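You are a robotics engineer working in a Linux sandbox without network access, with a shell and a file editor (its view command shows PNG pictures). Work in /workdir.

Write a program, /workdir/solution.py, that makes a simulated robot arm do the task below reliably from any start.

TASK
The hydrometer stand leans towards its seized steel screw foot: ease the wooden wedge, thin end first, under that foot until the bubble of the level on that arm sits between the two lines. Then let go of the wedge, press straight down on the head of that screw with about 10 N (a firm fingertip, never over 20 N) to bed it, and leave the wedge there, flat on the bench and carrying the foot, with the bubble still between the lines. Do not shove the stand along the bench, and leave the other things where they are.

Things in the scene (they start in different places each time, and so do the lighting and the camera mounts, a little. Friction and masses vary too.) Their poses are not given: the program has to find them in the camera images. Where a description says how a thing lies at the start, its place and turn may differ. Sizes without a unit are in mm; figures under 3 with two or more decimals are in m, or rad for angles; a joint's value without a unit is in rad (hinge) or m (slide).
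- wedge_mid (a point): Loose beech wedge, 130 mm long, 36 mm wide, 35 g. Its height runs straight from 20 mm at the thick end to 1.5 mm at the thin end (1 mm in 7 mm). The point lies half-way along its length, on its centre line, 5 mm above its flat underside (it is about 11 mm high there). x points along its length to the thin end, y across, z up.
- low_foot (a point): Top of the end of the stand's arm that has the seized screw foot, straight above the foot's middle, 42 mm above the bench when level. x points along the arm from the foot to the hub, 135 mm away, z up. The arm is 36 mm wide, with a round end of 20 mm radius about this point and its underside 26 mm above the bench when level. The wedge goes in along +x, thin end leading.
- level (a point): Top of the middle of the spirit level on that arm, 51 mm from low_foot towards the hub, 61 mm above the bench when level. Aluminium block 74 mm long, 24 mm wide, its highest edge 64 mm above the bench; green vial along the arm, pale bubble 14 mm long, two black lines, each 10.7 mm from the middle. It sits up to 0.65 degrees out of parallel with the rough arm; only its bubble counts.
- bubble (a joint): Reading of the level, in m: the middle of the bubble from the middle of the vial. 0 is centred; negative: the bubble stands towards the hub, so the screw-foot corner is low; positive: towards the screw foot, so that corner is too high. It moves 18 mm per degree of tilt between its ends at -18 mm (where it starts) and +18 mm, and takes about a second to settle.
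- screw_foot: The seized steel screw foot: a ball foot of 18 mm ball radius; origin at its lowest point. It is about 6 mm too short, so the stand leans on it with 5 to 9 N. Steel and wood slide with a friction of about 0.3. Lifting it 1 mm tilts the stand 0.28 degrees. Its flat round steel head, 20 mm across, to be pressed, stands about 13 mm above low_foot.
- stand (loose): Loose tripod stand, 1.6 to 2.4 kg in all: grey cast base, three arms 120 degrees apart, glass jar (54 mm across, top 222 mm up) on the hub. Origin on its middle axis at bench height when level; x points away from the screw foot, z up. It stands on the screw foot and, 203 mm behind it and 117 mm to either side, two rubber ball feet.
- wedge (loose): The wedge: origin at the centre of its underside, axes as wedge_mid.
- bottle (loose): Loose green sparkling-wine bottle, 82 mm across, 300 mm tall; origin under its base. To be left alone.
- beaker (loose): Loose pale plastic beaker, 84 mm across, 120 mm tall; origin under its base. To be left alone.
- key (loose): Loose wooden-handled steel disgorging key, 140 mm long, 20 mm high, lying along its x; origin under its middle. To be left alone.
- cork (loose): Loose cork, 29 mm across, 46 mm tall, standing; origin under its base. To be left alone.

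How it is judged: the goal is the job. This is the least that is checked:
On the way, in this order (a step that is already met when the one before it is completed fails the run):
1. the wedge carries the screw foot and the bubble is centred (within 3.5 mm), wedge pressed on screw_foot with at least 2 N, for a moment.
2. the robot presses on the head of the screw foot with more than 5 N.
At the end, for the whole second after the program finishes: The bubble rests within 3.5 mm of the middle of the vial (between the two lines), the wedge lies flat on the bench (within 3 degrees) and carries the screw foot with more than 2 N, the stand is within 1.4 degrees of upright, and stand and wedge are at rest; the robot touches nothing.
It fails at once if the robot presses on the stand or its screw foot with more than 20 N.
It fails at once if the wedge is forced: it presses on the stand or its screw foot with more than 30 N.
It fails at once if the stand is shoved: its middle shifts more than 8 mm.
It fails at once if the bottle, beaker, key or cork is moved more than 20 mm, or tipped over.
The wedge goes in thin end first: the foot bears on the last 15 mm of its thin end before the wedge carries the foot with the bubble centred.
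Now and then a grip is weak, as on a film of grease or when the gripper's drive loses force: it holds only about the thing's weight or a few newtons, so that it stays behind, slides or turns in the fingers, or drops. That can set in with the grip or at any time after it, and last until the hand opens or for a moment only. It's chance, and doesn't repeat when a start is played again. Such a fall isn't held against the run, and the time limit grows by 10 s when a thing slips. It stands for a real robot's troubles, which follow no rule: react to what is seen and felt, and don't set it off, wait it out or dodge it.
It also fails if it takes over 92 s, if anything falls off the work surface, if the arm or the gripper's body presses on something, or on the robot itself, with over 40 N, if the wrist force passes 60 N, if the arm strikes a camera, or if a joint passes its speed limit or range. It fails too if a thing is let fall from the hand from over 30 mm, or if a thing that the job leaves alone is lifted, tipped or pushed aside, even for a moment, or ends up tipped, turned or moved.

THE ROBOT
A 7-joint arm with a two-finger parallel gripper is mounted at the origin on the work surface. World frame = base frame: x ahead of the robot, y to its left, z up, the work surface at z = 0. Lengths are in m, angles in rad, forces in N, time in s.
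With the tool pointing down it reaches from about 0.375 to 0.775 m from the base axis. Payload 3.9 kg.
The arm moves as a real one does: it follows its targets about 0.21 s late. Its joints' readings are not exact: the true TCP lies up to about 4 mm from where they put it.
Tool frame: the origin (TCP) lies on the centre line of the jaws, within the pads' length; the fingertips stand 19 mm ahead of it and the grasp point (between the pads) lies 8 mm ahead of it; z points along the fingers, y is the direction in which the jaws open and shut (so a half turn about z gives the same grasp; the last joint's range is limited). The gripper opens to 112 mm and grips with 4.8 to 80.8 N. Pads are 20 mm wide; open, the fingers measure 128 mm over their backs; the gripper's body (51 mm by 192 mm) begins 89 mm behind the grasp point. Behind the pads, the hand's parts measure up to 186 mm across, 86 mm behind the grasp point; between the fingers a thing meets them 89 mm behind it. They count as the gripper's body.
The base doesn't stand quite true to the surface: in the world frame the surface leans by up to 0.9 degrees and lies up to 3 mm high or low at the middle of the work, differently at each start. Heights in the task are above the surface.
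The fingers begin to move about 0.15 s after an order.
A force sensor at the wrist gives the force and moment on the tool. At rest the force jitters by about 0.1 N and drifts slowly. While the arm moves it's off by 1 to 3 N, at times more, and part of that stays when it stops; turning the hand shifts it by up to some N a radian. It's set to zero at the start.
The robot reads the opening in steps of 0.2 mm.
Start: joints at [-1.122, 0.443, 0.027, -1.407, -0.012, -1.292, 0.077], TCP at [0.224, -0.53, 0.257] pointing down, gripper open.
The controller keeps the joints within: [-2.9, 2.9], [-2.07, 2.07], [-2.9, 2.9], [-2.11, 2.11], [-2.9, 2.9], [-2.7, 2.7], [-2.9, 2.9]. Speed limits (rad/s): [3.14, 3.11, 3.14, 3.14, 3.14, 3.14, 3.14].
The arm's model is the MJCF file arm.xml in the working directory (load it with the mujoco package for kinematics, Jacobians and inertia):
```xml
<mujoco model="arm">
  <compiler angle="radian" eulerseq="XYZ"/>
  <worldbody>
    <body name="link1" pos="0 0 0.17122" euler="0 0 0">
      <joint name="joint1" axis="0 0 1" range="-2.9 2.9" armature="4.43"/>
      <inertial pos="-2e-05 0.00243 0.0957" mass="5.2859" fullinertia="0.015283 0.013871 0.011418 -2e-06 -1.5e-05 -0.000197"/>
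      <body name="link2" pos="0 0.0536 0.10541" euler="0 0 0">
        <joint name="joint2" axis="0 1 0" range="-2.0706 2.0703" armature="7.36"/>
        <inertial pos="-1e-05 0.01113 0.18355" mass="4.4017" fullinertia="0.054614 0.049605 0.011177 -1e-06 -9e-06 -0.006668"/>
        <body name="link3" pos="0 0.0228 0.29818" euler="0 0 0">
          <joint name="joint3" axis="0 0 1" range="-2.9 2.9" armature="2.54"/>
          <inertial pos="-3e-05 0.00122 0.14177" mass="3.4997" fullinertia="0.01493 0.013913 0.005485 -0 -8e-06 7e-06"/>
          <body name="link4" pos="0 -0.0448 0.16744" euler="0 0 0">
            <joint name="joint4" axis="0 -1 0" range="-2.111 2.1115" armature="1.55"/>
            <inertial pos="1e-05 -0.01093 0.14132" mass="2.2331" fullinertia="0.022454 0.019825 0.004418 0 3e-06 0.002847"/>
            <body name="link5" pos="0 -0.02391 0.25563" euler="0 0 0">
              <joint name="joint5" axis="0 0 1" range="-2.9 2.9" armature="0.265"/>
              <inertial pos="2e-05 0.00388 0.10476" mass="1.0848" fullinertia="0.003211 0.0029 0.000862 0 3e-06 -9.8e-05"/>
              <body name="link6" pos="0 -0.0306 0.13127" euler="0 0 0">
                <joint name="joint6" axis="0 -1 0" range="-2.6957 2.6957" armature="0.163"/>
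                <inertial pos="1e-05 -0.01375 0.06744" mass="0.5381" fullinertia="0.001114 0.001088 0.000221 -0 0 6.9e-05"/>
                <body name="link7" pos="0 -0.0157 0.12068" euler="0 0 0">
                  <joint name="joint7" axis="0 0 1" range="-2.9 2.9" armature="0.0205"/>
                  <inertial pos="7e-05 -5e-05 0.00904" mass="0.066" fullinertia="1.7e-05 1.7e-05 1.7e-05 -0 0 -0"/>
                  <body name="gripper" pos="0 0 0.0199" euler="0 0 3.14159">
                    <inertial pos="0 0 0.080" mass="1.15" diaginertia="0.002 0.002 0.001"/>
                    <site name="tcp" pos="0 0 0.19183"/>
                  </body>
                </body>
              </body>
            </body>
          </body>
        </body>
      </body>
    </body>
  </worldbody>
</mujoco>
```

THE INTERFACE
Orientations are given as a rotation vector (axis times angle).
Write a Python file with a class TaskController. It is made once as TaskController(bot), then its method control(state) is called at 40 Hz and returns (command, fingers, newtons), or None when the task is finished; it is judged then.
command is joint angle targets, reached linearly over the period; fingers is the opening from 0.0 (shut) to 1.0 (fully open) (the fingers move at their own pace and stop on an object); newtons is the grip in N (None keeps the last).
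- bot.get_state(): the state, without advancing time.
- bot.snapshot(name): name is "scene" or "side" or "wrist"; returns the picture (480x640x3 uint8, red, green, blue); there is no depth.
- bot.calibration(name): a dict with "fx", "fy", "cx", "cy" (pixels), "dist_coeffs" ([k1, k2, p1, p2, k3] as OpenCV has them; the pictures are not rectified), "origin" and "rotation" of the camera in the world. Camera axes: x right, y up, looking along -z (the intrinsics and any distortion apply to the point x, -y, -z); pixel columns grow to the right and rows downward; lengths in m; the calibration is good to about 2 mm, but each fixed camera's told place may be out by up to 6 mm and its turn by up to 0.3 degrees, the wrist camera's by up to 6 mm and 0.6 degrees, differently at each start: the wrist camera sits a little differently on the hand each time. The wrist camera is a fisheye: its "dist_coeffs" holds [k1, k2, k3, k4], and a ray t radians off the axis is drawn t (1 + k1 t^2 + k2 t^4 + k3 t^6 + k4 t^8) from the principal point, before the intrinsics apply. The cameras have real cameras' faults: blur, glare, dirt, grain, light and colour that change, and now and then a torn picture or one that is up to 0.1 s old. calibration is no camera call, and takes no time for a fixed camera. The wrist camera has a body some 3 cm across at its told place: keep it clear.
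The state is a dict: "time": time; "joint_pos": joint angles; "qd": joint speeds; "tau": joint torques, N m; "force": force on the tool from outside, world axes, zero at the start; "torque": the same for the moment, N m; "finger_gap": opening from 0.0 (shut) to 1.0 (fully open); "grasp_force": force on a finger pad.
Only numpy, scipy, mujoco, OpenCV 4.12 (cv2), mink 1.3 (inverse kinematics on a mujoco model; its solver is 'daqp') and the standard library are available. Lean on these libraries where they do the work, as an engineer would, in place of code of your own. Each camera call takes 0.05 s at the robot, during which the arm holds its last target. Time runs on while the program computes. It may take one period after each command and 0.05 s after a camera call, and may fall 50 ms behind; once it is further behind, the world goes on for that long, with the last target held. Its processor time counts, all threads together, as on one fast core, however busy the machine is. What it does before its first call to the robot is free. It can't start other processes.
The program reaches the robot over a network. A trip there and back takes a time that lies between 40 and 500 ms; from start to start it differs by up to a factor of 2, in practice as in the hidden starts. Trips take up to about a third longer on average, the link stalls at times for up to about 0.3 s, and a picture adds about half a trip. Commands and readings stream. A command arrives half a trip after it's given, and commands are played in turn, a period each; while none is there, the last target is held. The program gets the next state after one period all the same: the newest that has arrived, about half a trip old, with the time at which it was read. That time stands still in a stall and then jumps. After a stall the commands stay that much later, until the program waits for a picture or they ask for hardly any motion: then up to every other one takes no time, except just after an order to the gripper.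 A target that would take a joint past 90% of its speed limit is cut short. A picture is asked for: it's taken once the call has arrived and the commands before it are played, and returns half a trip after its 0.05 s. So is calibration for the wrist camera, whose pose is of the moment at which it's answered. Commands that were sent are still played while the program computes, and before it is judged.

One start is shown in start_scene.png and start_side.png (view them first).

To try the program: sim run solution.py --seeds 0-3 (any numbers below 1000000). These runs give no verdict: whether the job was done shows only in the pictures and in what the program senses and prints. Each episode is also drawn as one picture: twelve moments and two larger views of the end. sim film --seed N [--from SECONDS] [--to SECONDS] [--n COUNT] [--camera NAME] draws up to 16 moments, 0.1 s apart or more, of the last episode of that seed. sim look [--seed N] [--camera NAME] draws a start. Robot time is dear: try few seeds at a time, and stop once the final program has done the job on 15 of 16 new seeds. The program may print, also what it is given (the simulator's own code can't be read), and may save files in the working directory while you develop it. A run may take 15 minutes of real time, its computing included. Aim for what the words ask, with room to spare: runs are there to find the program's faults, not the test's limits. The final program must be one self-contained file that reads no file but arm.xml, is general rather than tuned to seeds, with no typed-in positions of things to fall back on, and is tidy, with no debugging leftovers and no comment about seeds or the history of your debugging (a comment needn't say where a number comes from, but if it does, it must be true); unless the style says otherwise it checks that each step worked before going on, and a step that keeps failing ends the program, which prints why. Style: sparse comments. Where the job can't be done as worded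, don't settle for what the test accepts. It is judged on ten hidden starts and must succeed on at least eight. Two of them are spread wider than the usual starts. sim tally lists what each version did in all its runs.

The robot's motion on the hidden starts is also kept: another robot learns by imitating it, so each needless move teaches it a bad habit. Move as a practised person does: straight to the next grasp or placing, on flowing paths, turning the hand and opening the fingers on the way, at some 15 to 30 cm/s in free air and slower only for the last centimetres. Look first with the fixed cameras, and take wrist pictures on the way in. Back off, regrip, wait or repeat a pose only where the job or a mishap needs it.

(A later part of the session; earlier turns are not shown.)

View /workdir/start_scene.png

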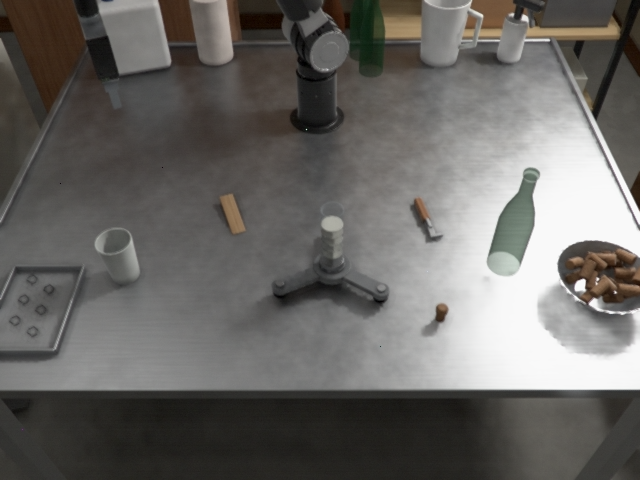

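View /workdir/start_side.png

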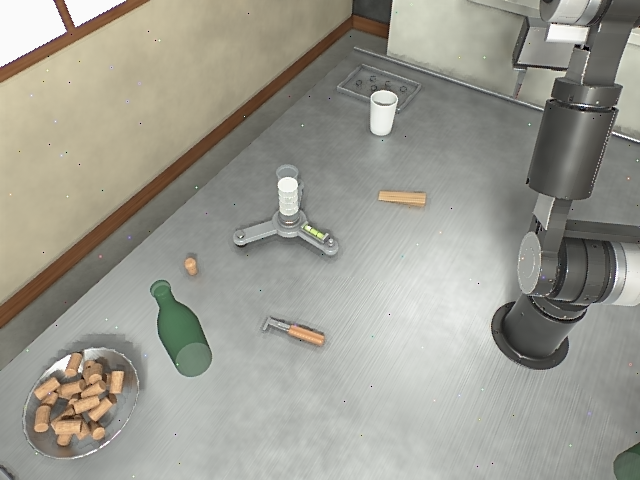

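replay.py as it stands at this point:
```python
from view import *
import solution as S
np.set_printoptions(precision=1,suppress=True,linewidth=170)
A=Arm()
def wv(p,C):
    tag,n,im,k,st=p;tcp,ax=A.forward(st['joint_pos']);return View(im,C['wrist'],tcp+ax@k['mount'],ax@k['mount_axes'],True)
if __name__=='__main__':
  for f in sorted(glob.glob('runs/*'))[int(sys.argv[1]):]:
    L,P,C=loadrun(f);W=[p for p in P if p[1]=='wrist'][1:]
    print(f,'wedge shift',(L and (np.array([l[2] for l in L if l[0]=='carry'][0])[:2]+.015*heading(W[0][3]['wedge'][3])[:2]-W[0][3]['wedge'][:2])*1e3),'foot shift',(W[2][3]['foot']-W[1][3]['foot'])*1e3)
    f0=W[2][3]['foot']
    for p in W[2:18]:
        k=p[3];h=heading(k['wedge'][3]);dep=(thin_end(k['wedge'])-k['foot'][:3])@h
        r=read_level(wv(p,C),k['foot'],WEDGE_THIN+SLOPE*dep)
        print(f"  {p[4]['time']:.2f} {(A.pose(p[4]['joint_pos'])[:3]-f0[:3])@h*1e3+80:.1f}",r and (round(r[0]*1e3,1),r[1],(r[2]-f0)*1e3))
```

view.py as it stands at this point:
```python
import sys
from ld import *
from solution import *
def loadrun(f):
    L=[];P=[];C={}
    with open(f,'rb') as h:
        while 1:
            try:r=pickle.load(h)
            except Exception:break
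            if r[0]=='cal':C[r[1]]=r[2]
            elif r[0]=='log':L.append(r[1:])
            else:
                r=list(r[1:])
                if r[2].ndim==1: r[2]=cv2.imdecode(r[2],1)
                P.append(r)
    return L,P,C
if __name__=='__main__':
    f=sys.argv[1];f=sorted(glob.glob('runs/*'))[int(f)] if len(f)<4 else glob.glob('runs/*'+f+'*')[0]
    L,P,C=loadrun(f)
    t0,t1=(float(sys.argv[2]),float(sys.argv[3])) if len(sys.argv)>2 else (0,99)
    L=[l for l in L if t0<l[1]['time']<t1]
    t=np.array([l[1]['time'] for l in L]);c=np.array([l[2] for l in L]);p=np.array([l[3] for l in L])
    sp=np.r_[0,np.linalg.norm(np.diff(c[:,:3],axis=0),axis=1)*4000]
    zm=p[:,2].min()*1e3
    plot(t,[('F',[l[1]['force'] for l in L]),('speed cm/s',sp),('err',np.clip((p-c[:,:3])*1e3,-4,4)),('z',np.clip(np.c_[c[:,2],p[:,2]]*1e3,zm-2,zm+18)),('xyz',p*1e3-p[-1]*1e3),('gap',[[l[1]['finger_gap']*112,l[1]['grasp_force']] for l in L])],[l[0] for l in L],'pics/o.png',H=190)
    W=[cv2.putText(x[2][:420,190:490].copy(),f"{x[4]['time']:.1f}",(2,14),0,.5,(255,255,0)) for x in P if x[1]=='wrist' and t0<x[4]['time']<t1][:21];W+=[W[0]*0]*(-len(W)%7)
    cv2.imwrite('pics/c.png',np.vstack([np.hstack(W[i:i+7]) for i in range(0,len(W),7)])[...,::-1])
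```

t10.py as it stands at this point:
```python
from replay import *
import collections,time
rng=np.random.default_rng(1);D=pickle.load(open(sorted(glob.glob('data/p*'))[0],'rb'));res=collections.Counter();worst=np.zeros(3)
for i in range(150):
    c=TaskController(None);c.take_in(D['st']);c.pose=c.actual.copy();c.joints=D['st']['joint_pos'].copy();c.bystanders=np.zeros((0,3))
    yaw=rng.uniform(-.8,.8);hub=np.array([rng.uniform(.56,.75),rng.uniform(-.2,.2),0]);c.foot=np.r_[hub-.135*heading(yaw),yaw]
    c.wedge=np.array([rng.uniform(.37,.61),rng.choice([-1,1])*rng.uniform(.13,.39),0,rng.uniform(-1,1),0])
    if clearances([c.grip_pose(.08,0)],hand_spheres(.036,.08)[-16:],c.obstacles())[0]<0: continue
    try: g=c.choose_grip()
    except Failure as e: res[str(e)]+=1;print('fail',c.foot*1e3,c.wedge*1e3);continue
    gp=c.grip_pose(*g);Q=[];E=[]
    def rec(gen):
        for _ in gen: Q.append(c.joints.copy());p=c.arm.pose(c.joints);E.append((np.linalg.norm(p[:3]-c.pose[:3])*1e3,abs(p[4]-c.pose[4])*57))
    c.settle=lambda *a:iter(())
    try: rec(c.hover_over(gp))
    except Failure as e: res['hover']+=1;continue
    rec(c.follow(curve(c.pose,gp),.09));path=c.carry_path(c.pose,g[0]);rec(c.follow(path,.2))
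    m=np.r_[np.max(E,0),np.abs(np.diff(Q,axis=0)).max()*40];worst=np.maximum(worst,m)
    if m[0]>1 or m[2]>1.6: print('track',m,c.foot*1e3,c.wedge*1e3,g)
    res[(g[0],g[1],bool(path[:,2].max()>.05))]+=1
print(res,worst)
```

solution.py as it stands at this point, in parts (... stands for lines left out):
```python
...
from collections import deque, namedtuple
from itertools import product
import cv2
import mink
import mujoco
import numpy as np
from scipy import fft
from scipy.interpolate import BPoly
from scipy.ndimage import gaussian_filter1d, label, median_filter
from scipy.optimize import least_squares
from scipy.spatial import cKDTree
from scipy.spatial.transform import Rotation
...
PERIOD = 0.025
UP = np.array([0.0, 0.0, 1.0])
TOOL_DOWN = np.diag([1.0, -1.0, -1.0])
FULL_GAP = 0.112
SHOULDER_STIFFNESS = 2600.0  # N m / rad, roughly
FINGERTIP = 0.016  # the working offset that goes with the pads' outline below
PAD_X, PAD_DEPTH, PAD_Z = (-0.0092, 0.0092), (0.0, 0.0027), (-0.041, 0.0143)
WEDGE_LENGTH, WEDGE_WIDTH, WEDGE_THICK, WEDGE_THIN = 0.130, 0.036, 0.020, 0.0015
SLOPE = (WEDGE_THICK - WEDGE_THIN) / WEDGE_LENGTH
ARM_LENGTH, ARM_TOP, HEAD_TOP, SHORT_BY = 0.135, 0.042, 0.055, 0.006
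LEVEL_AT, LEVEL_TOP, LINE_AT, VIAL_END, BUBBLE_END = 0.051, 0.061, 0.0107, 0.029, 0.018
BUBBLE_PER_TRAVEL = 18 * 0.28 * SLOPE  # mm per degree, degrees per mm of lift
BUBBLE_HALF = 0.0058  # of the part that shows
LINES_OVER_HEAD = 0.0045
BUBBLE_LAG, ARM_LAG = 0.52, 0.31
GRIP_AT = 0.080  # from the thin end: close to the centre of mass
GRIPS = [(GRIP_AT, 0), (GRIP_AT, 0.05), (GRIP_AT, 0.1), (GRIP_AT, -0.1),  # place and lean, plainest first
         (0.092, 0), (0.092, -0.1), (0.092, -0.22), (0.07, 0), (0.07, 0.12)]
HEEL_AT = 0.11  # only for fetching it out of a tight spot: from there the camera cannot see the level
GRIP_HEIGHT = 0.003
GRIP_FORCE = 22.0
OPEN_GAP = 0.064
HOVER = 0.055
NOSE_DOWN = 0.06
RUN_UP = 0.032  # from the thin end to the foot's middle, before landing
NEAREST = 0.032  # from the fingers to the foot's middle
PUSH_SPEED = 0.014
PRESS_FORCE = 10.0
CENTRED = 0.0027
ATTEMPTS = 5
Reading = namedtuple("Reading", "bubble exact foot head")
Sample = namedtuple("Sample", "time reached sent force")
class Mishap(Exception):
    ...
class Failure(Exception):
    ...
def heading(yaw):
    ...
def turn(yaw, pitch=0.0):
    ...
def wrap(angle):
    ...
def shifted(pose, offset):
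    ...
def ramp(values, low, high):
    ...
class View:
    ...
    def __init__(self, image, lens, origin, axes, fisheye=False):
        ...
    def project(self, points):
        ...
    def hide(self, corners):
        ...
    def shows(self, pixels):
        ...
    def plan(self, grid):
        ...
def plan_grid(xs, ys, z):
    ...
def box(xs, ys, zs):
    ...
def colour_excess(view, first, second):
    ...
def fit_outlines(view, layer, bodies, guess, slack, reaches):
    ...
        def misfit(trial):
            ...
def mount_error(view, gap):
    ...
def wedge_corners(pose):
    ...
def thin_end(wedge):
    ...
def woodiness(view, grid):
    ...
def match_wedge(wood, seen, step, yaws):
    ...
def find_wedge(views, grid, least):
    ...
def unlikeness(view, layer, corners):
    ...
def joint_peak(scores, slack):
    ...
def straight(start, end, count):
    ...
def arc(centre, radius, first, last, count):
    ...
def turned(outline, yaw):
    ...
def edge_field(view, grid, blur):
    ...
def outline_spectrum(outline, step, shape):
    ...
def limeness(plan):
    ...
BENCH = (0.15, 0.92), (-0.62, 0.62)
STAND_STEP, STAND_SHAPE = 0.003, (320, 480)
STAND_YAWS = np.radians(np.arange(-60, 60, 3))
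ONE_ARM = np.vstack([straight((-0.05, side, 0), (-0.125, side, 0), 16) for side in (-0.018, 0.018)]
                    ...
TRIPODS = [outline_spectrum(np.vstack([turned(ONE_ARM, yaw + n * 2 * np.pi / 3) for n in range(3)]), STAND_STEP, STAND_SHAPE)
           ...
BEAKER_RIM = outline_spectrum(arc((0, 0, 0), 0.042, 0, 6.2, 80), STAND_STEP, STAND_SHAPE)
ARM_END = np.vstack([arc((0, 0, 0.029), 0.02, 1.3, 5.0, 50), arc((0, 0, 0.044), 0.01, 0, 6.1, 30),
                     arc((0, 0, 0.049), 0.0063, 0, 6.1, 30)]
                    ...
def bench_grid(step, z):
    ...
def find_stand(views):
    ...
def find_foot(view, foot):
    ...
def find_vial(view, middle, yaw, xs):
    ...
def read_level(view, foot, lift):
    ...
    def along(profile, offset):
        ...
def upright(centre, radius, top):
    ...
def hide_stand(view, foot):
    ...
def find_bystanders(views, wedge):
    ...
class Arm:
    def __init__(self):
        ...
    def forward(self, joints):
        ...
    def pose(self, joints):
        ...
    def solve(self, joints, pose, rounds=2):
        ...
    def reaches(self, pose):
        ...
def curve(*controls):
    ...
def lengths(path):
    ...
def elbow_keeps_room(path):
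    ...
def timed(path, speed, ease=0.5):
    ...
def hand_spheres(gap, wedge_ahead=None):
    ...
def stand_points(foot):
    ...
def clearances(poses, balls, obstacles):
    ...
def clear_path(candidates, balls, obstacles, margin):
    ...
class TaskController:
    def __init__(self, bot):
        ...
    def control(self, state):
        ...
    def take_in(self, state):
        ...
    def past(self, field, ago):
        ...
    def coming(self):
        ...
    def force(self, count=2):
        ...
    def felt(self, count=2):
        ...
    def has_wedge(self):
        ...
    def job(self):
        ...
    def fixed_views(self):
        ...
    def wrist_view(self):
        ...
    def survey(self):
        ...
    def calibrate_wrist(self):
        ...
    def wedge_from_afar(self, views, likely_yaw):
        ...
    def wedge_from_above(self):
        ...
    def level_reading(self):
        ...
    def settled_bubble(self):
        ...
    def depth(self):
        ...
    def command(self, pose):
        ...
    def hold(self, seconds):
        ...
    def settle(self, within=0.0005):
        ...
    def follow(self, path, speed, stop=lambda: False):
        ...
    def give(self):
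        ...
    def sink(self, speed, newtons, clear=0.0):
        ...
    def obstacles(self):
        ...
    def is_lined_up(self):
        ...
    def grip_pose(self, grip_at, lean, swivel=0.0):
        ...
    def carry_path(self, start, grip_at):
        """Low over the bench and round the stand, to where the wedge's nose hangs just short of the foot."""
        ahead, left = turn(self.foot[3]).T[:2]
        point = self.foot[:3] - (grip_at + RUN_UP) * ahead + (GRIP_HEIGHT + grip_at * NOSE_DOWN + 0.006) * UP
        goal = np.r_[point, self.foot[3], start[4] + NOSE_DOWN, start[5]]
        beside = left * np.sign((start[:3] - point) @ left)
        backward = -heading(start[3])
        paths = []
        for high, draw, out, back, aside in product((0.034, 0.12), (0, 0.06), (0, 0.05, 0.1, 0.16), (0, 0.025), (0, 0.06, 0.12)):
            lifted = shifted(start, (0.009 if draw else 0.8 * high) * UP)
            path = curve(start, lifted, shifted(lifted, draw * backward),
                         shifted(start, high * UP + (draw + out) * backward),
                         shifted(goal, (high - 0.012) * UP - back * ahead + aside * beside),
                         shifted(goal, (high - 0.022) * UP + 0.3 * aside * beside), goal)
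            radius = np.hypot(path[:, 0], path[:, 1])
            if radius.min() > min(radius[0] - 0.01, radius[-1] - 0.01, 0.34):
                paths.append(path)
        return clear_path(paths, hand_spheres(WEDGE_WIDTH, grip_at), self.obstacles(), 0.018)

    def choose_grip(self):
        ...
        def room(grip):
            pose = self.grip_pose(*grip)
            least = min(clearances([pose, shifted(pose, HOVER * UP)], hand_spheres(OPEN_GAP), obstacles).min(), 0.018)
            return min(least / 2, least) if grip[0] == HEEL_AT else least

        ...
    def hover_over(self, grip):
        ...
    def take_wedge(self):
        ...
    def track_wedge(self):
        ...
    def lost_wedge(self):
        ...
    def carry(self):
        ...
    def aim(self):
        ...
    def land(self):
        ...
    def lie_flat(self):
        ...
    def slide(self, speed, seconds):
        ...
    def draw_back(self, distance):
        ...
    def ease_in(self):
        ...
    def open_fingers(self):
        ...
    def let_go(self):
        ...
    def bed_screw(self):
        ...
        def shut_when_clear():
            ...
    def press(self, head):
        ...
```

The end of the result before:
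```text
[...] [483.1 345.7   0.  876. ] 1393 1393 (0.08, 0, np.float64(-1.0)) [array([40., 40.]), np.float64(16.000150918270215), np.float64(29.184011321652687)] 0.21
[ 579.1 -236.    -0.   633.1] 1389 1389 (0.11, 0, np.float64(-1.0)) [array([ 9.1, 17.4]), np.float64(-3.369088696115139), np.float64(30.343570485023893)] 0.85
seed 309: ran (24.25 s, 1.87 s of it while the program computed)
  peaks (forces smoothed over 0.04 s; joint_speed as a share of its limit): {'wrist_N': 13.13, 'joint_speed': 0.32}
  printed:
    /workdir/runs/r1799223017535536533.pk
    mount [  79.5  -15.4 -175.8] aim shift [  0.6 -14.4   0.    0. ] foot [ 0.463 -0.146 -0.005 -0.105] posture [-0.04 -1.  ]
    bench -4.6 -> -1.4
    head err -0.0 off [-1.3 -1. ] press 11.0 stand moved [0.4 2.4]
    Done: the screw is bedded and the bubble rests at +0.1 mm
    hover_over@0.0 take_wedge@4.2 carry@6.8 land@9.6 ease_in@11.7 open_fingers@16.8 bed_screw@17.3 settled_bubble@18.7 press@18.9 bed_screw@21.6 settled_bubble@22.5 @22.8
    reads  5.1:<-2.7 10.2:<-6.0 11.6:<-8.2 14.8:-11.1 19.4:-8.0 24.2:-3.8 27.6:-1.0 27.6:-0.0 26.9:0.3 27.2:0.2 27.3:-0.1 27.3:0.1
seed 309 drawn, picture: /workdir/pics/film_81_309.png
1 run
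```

```bash
cd /workdir && cat > t19.py <<'E'
from replay import *
for f in sorted(glob.glob('runs/*')):
    L,P,C=loadrun(f);W=[p for p in P if p[1]=='wrist' and p[3]['foot'] is not None]
    if len(W)<6: continue
    hub=lambda k:(k[:3]+.135*heading(k[3]))[:2]*1e3
    a,b,c=W[0][3],W[1][3],W[5][3]
    print(f[-9:],'hub err raw',hub(c['foot'])-hub(a['foot']),'after',hub(c['foot'])-hub(b['foot']),'foot raw',(c['foot']-a['foot'])[[0,1,3]]*1e3,'after',(c['foot']-b['foot'])[:2]*1e3)
E
python t19.py; sim film --seed 309 --from 4.5 --to 8.5 --n 9 --camera wrist
```

View /workdir/pics/o.png

View /workdir/pics/film_81_309.png

```text
280654.pk hub err raw [12.5 -9.1] after [12.5 -9.1] foot raw [ 12.3 -10.3   9. ] after [ 12.3 -10.3]
050727.pk hub err raw [-0.9 -7.3] after [-0.9 -7.3] foot raw [-0.9 -7.4  0.7] after [-0.9 -7.4]
006963.pk hub err raw [-3.2 -7.8] after [-3.2 -7.8] foot raw [ -2.8  -2.3 -40.6] after [-2.8 -2.3]
353189.pk hub err raw [-0.8 -0.9] after [-0.8 -0.9] foot raw [-0.8 -1.   1.4] after [-0.8 -1. ]
451937.pk hub err raw [ 8.3 -8. ] after [ 8.3 -8. ] foot raw [  7.8 -10.7  20.1] after [  7.8 -10.7]
825285.pk hub err raw [-5.5  0.1] after [-5.5  0.1] foot raw [ -5.4   5.1 -37. ] after [-5.4  5.1]
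239423.pk hub err raw [ 2.6 -2.8] after [ 2.6 -2.8] foot raw [  3.4   1.9 -35.4] after [3.4 1.9]
390874.pk hub err raw [15.  -3.2] after [15.  -3.2] foot raw [15.  -3.  -1.2] after [15. -3.]
885572.pk hub err raw [  3.3 -10.9] after [  1.6 -10.8] foot raw [  3.7  -7.4 -26.2] after [ 2.  -7.3]
120300.pk hub err raw [2.3 0.2] after [ 2.2 -1.3] foot raw [ 2.4  0.7 -3.6] after [ 2.4 -0.9]
910358.pk hub err raw [9.8 0.6] after [ 4.8 -1.6] foot raw [  7.5   6.8 -48.7] after [2.6 4.6]
927096.pk hub err raw [ 1.5 -5.7] after [-4.2 -3. ] foot raw [ 1.5 -5.7  0. ] after [-4.2 -3. ]
805361.pk hub err raw [ 6.6 -2.5] after [ 0.9 -0.2] foot raw [ 6.3 -3.5  7.6] after [ 0.7 -1.2]
519583.pk hub err raw [-3.4  8.2] after [-1.6  5.8] foot raw [ -5.   10.7 -22.4] after [-3.2  8.4]
706599.pk hub err raw [  3.9 -10.8] after [ 2.5 -5.8] foot raw [  2.9  -5.3 -41.5] after [ 1.4 -0.3]
258740.pk hub err raw [ 3.5 -5.3] after [ 4.7 -7.3] foot raw [ 3.2 -8.  19.9] after [  4.4 -10. ]
596942.pk hub err raw [ 4.5 -7.4] after [ 3.8 -8. ] foot raw [ 4.9 -8.4  8.5] after [ 4.3 -9.1]
705454.pk hub err raw [ 4.8 -3. ] after [ 2.1 -2. ] foot raw [  4.6   2.1 -37.8] after [1.9 3.1]
241495.pk hub err raw [ 8.2 -7.9] after [ 5.7 -6.4] foot raw [  7.  -11.2  26.3] after [ 4.4 -9.7]
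400145.pk hub err raw [6.9 1.6] after [5.9 2.6] foot raw [ 6.9  2.3 -5.2] after [5.9 3.3]
536533.pk hub err raw [  0.5 -13.3] after [  1.3 -10.2] foot raw [  0.3 -16.4  22.8] after [  1.  -13.3]
picture: /workdir/pics/part_4_309.png
```

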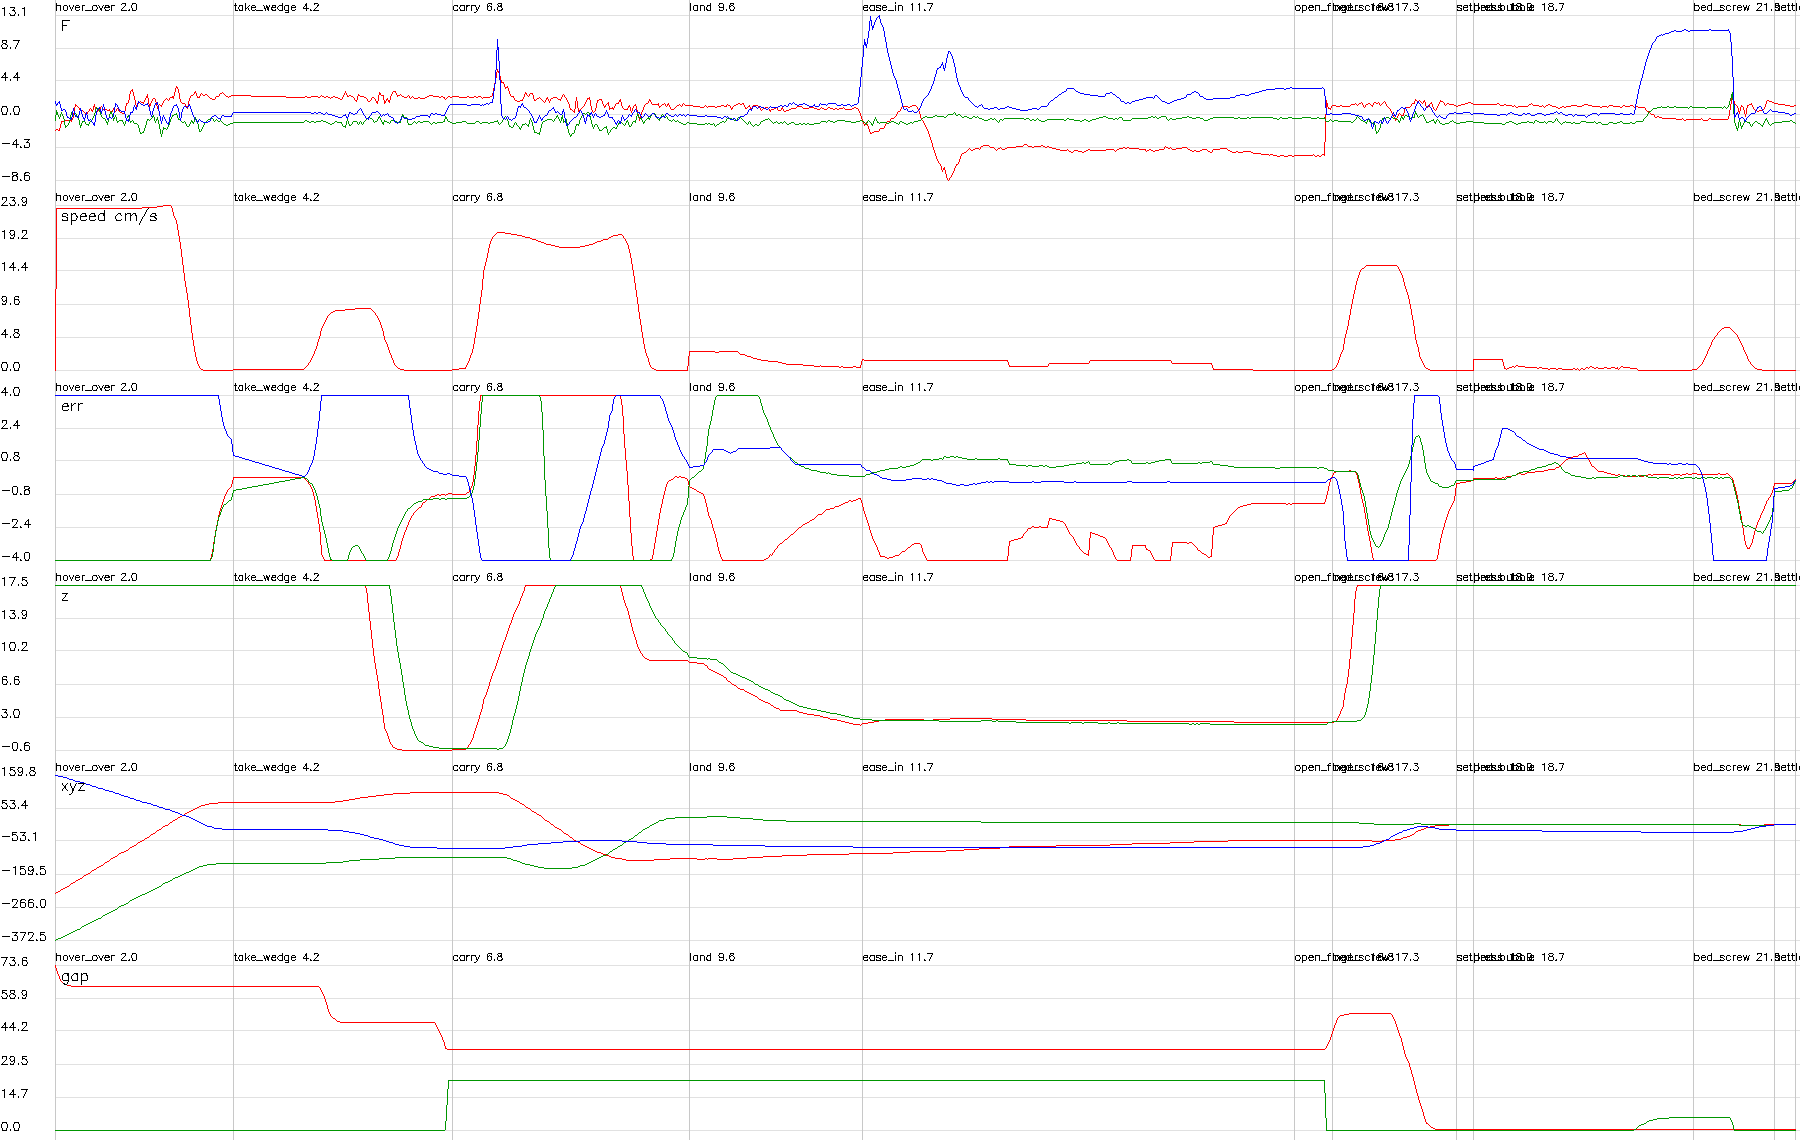

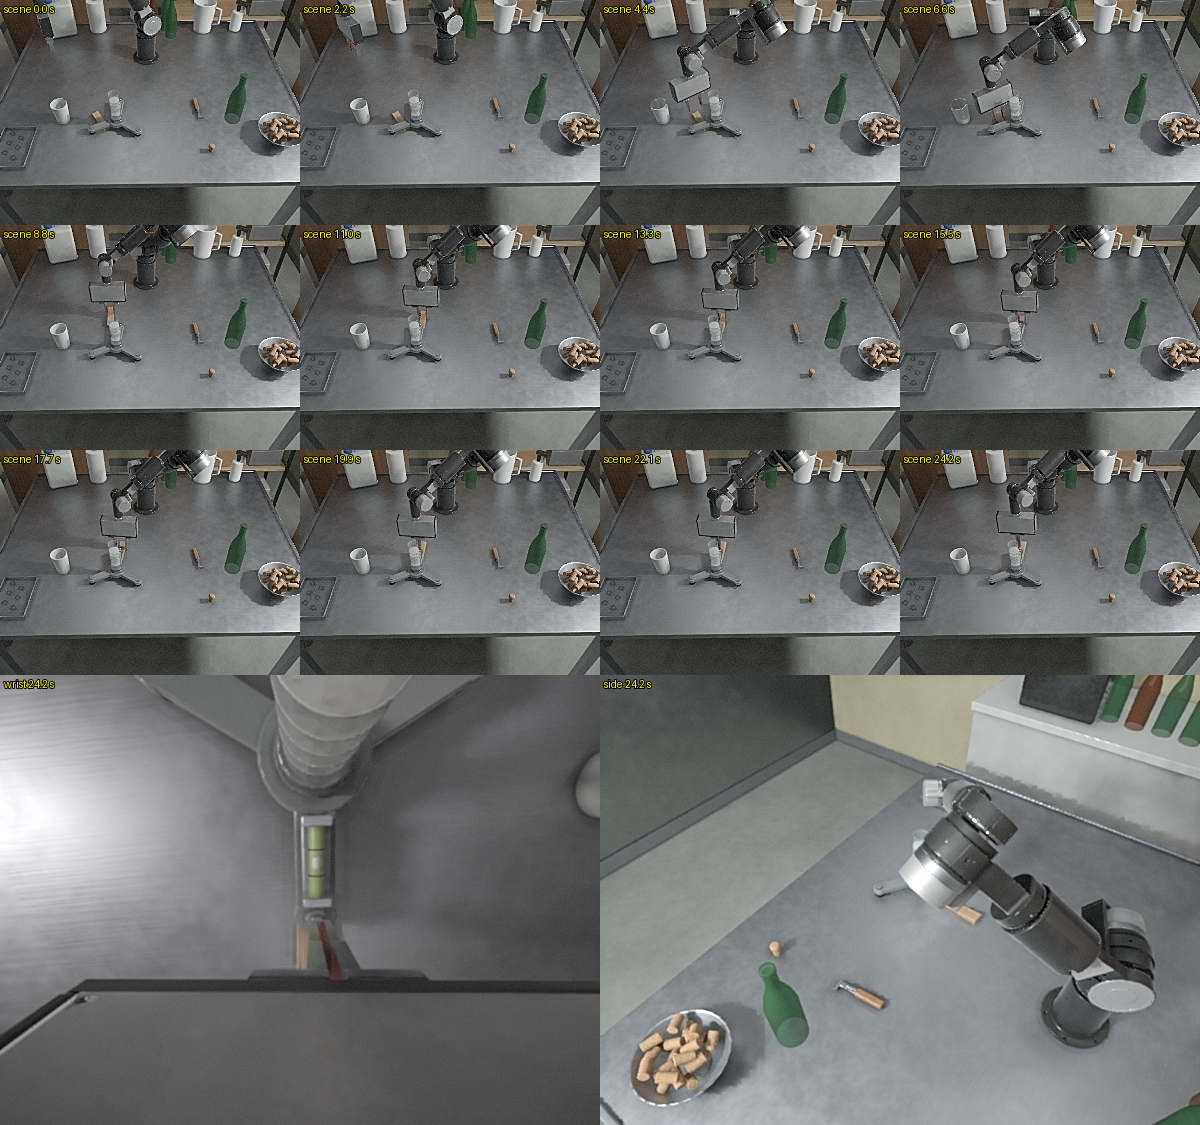

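```bash
cd /workdir && python - <<'E'
s=open('solution.py').read()
a="return min(least / 2, least) if grip[0] == HEEL_AT else least"
assert a in s
s=s.replace(a,"return min(least - 0.002, 0.012) if grip[0] == HEEL_AT else least").replace("(0.009 if draw else","(0.012 if draw else")
open('solution.py','w').write(s)
E
cat solution.py dbg_tail.py > dbg.py; sim run dbg.py --seeds 309; python view.py -1 2 24
```

View /workdir/pics/o.png

```text
seed 309: ran (33.16 s, 1.92 s of it while the program computed)
  peaks (forces smoothed over 0.04 s; joint_speed as a share of its limit): {'wrist_N': 12.78, 'joint_speed': 0.32}
  printed:
    /workdir/runs/r1799223070540666005.pk
    mount [  79.5  -15.4 -175.8] aim shift [  0.6 -14.4   0.    0. ] foot [ 0.463 -0.146 -0.002 -0.105] posture [ 0.06 -1.2 ]
    bench -1.5 -> -2.2
    head err 0.2 off [-0.8 -0.9] press 10.3 stand moved [0.3 2.2]
    Done: the screw is bedded and the bubble rests at -0.2 mm
    hover_over@0.0 take_wedge@4.2 carry@6.8 let_go@9.6 open_fingers@12.7 hover_over@12.9 take_wedge@14.1 carry@16.0 land@17.3 ease_in@20.9 open_fingers@25.9 bed_screw@26.3 settled_bubble@27.8 press@28.0 bed_screw@30.4 settled_bubble@31.4 @31.7
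    reads  4.6:<-4.8 9.6:<-8.2 11.1:<-10.8 15.9:x 19.9:-5.6 24.0:-3.3 25.5:-1.5 26.5:-0.7 26.4:-0.0 26.7:-0.0 26.9:-0.2 26.8:-0.2
seed 309 drawn, picture: /workdir/pics/film_82_309.png
1 run
```

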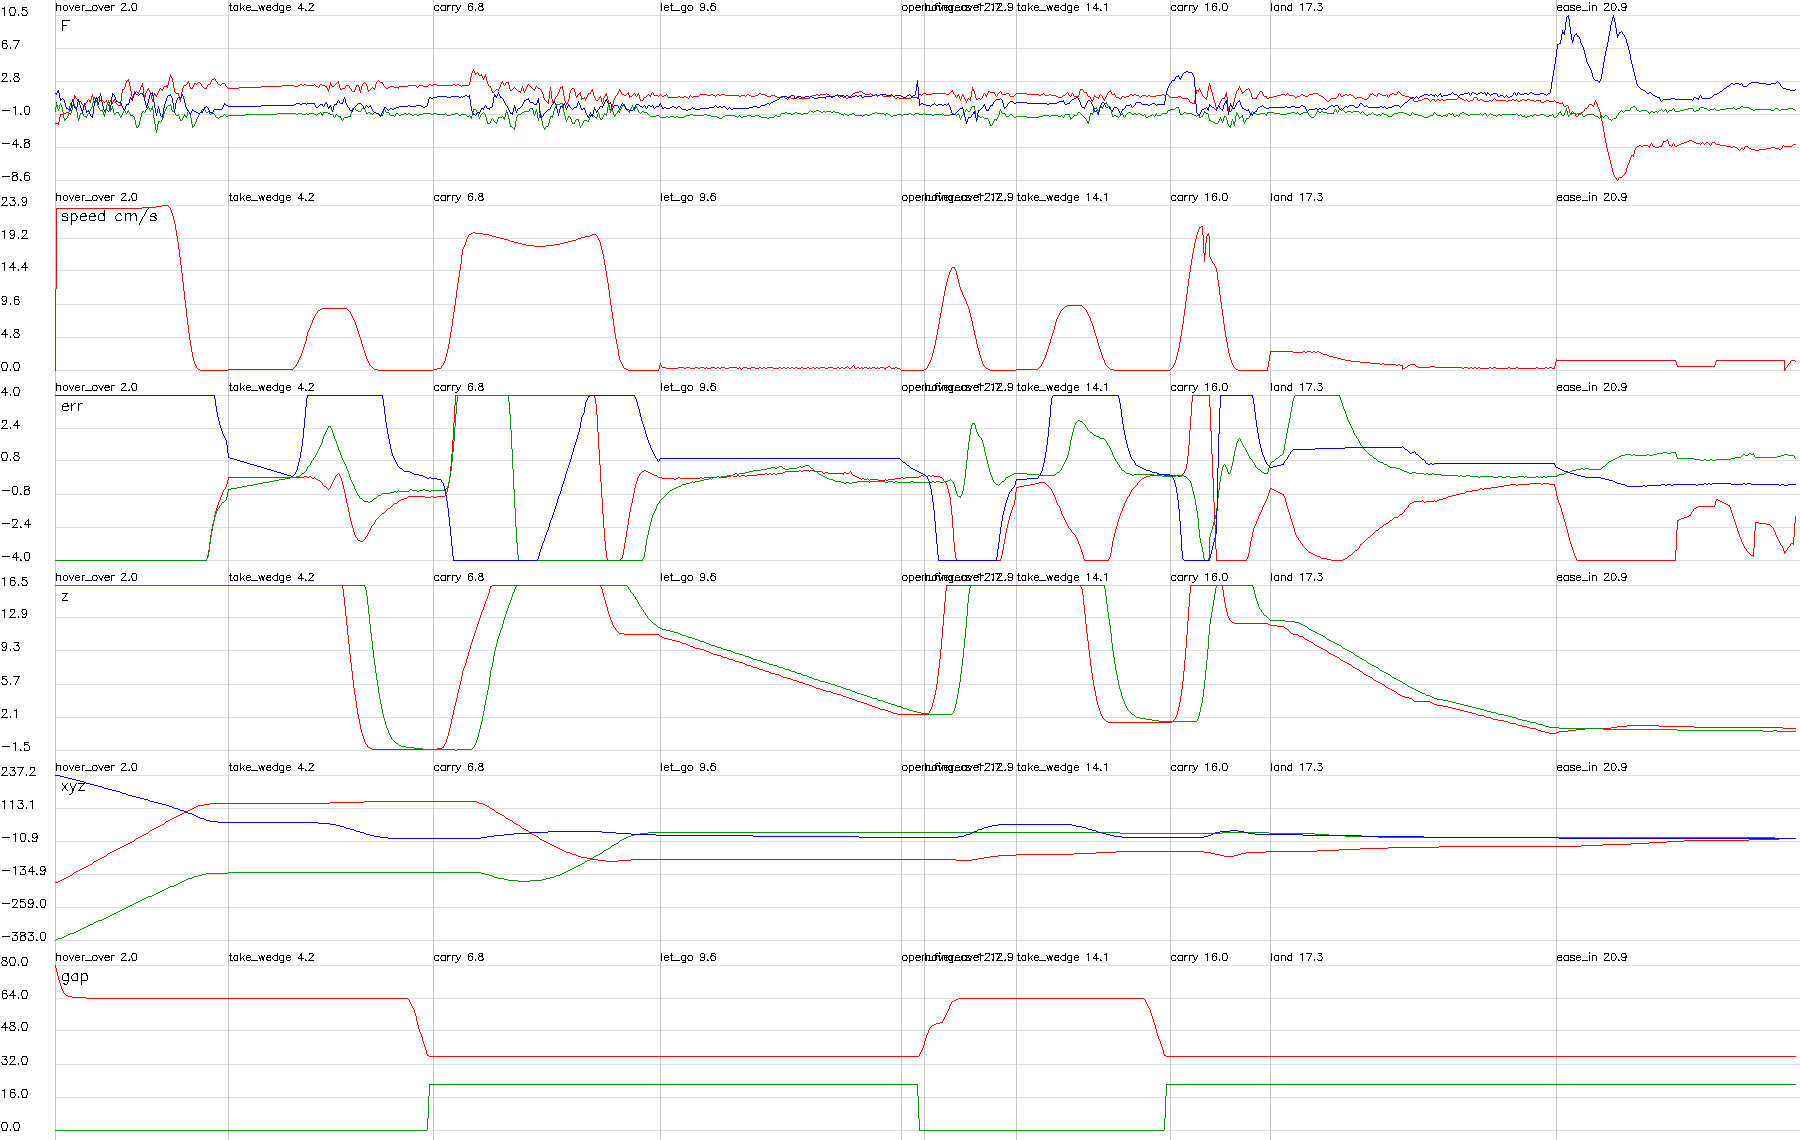

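```bash
cd /workdir && sim film --seed 308 --from 9 --to 17.2 --n 12 --camera wrist; python t10.py | tail -1
```

```text
picture: /workdir/pics/part_5_308.png
Counter({(0.08, 0, False): 136, (0.092, -0.22, True): 2, (0.08, -0.1, False): 1, (0.08, 0, True): 1, (0.07, 0, True): 1, (0.092, 0, False): 1, (0.092, -0.1, True): 1, (0.07, 0, False): 1, (0.08, 0.05, False): 1, (0.092, -0.22, False): 1}) [0.3 0.1 2.1]
```

View /workdir/pics/part_5_308.png

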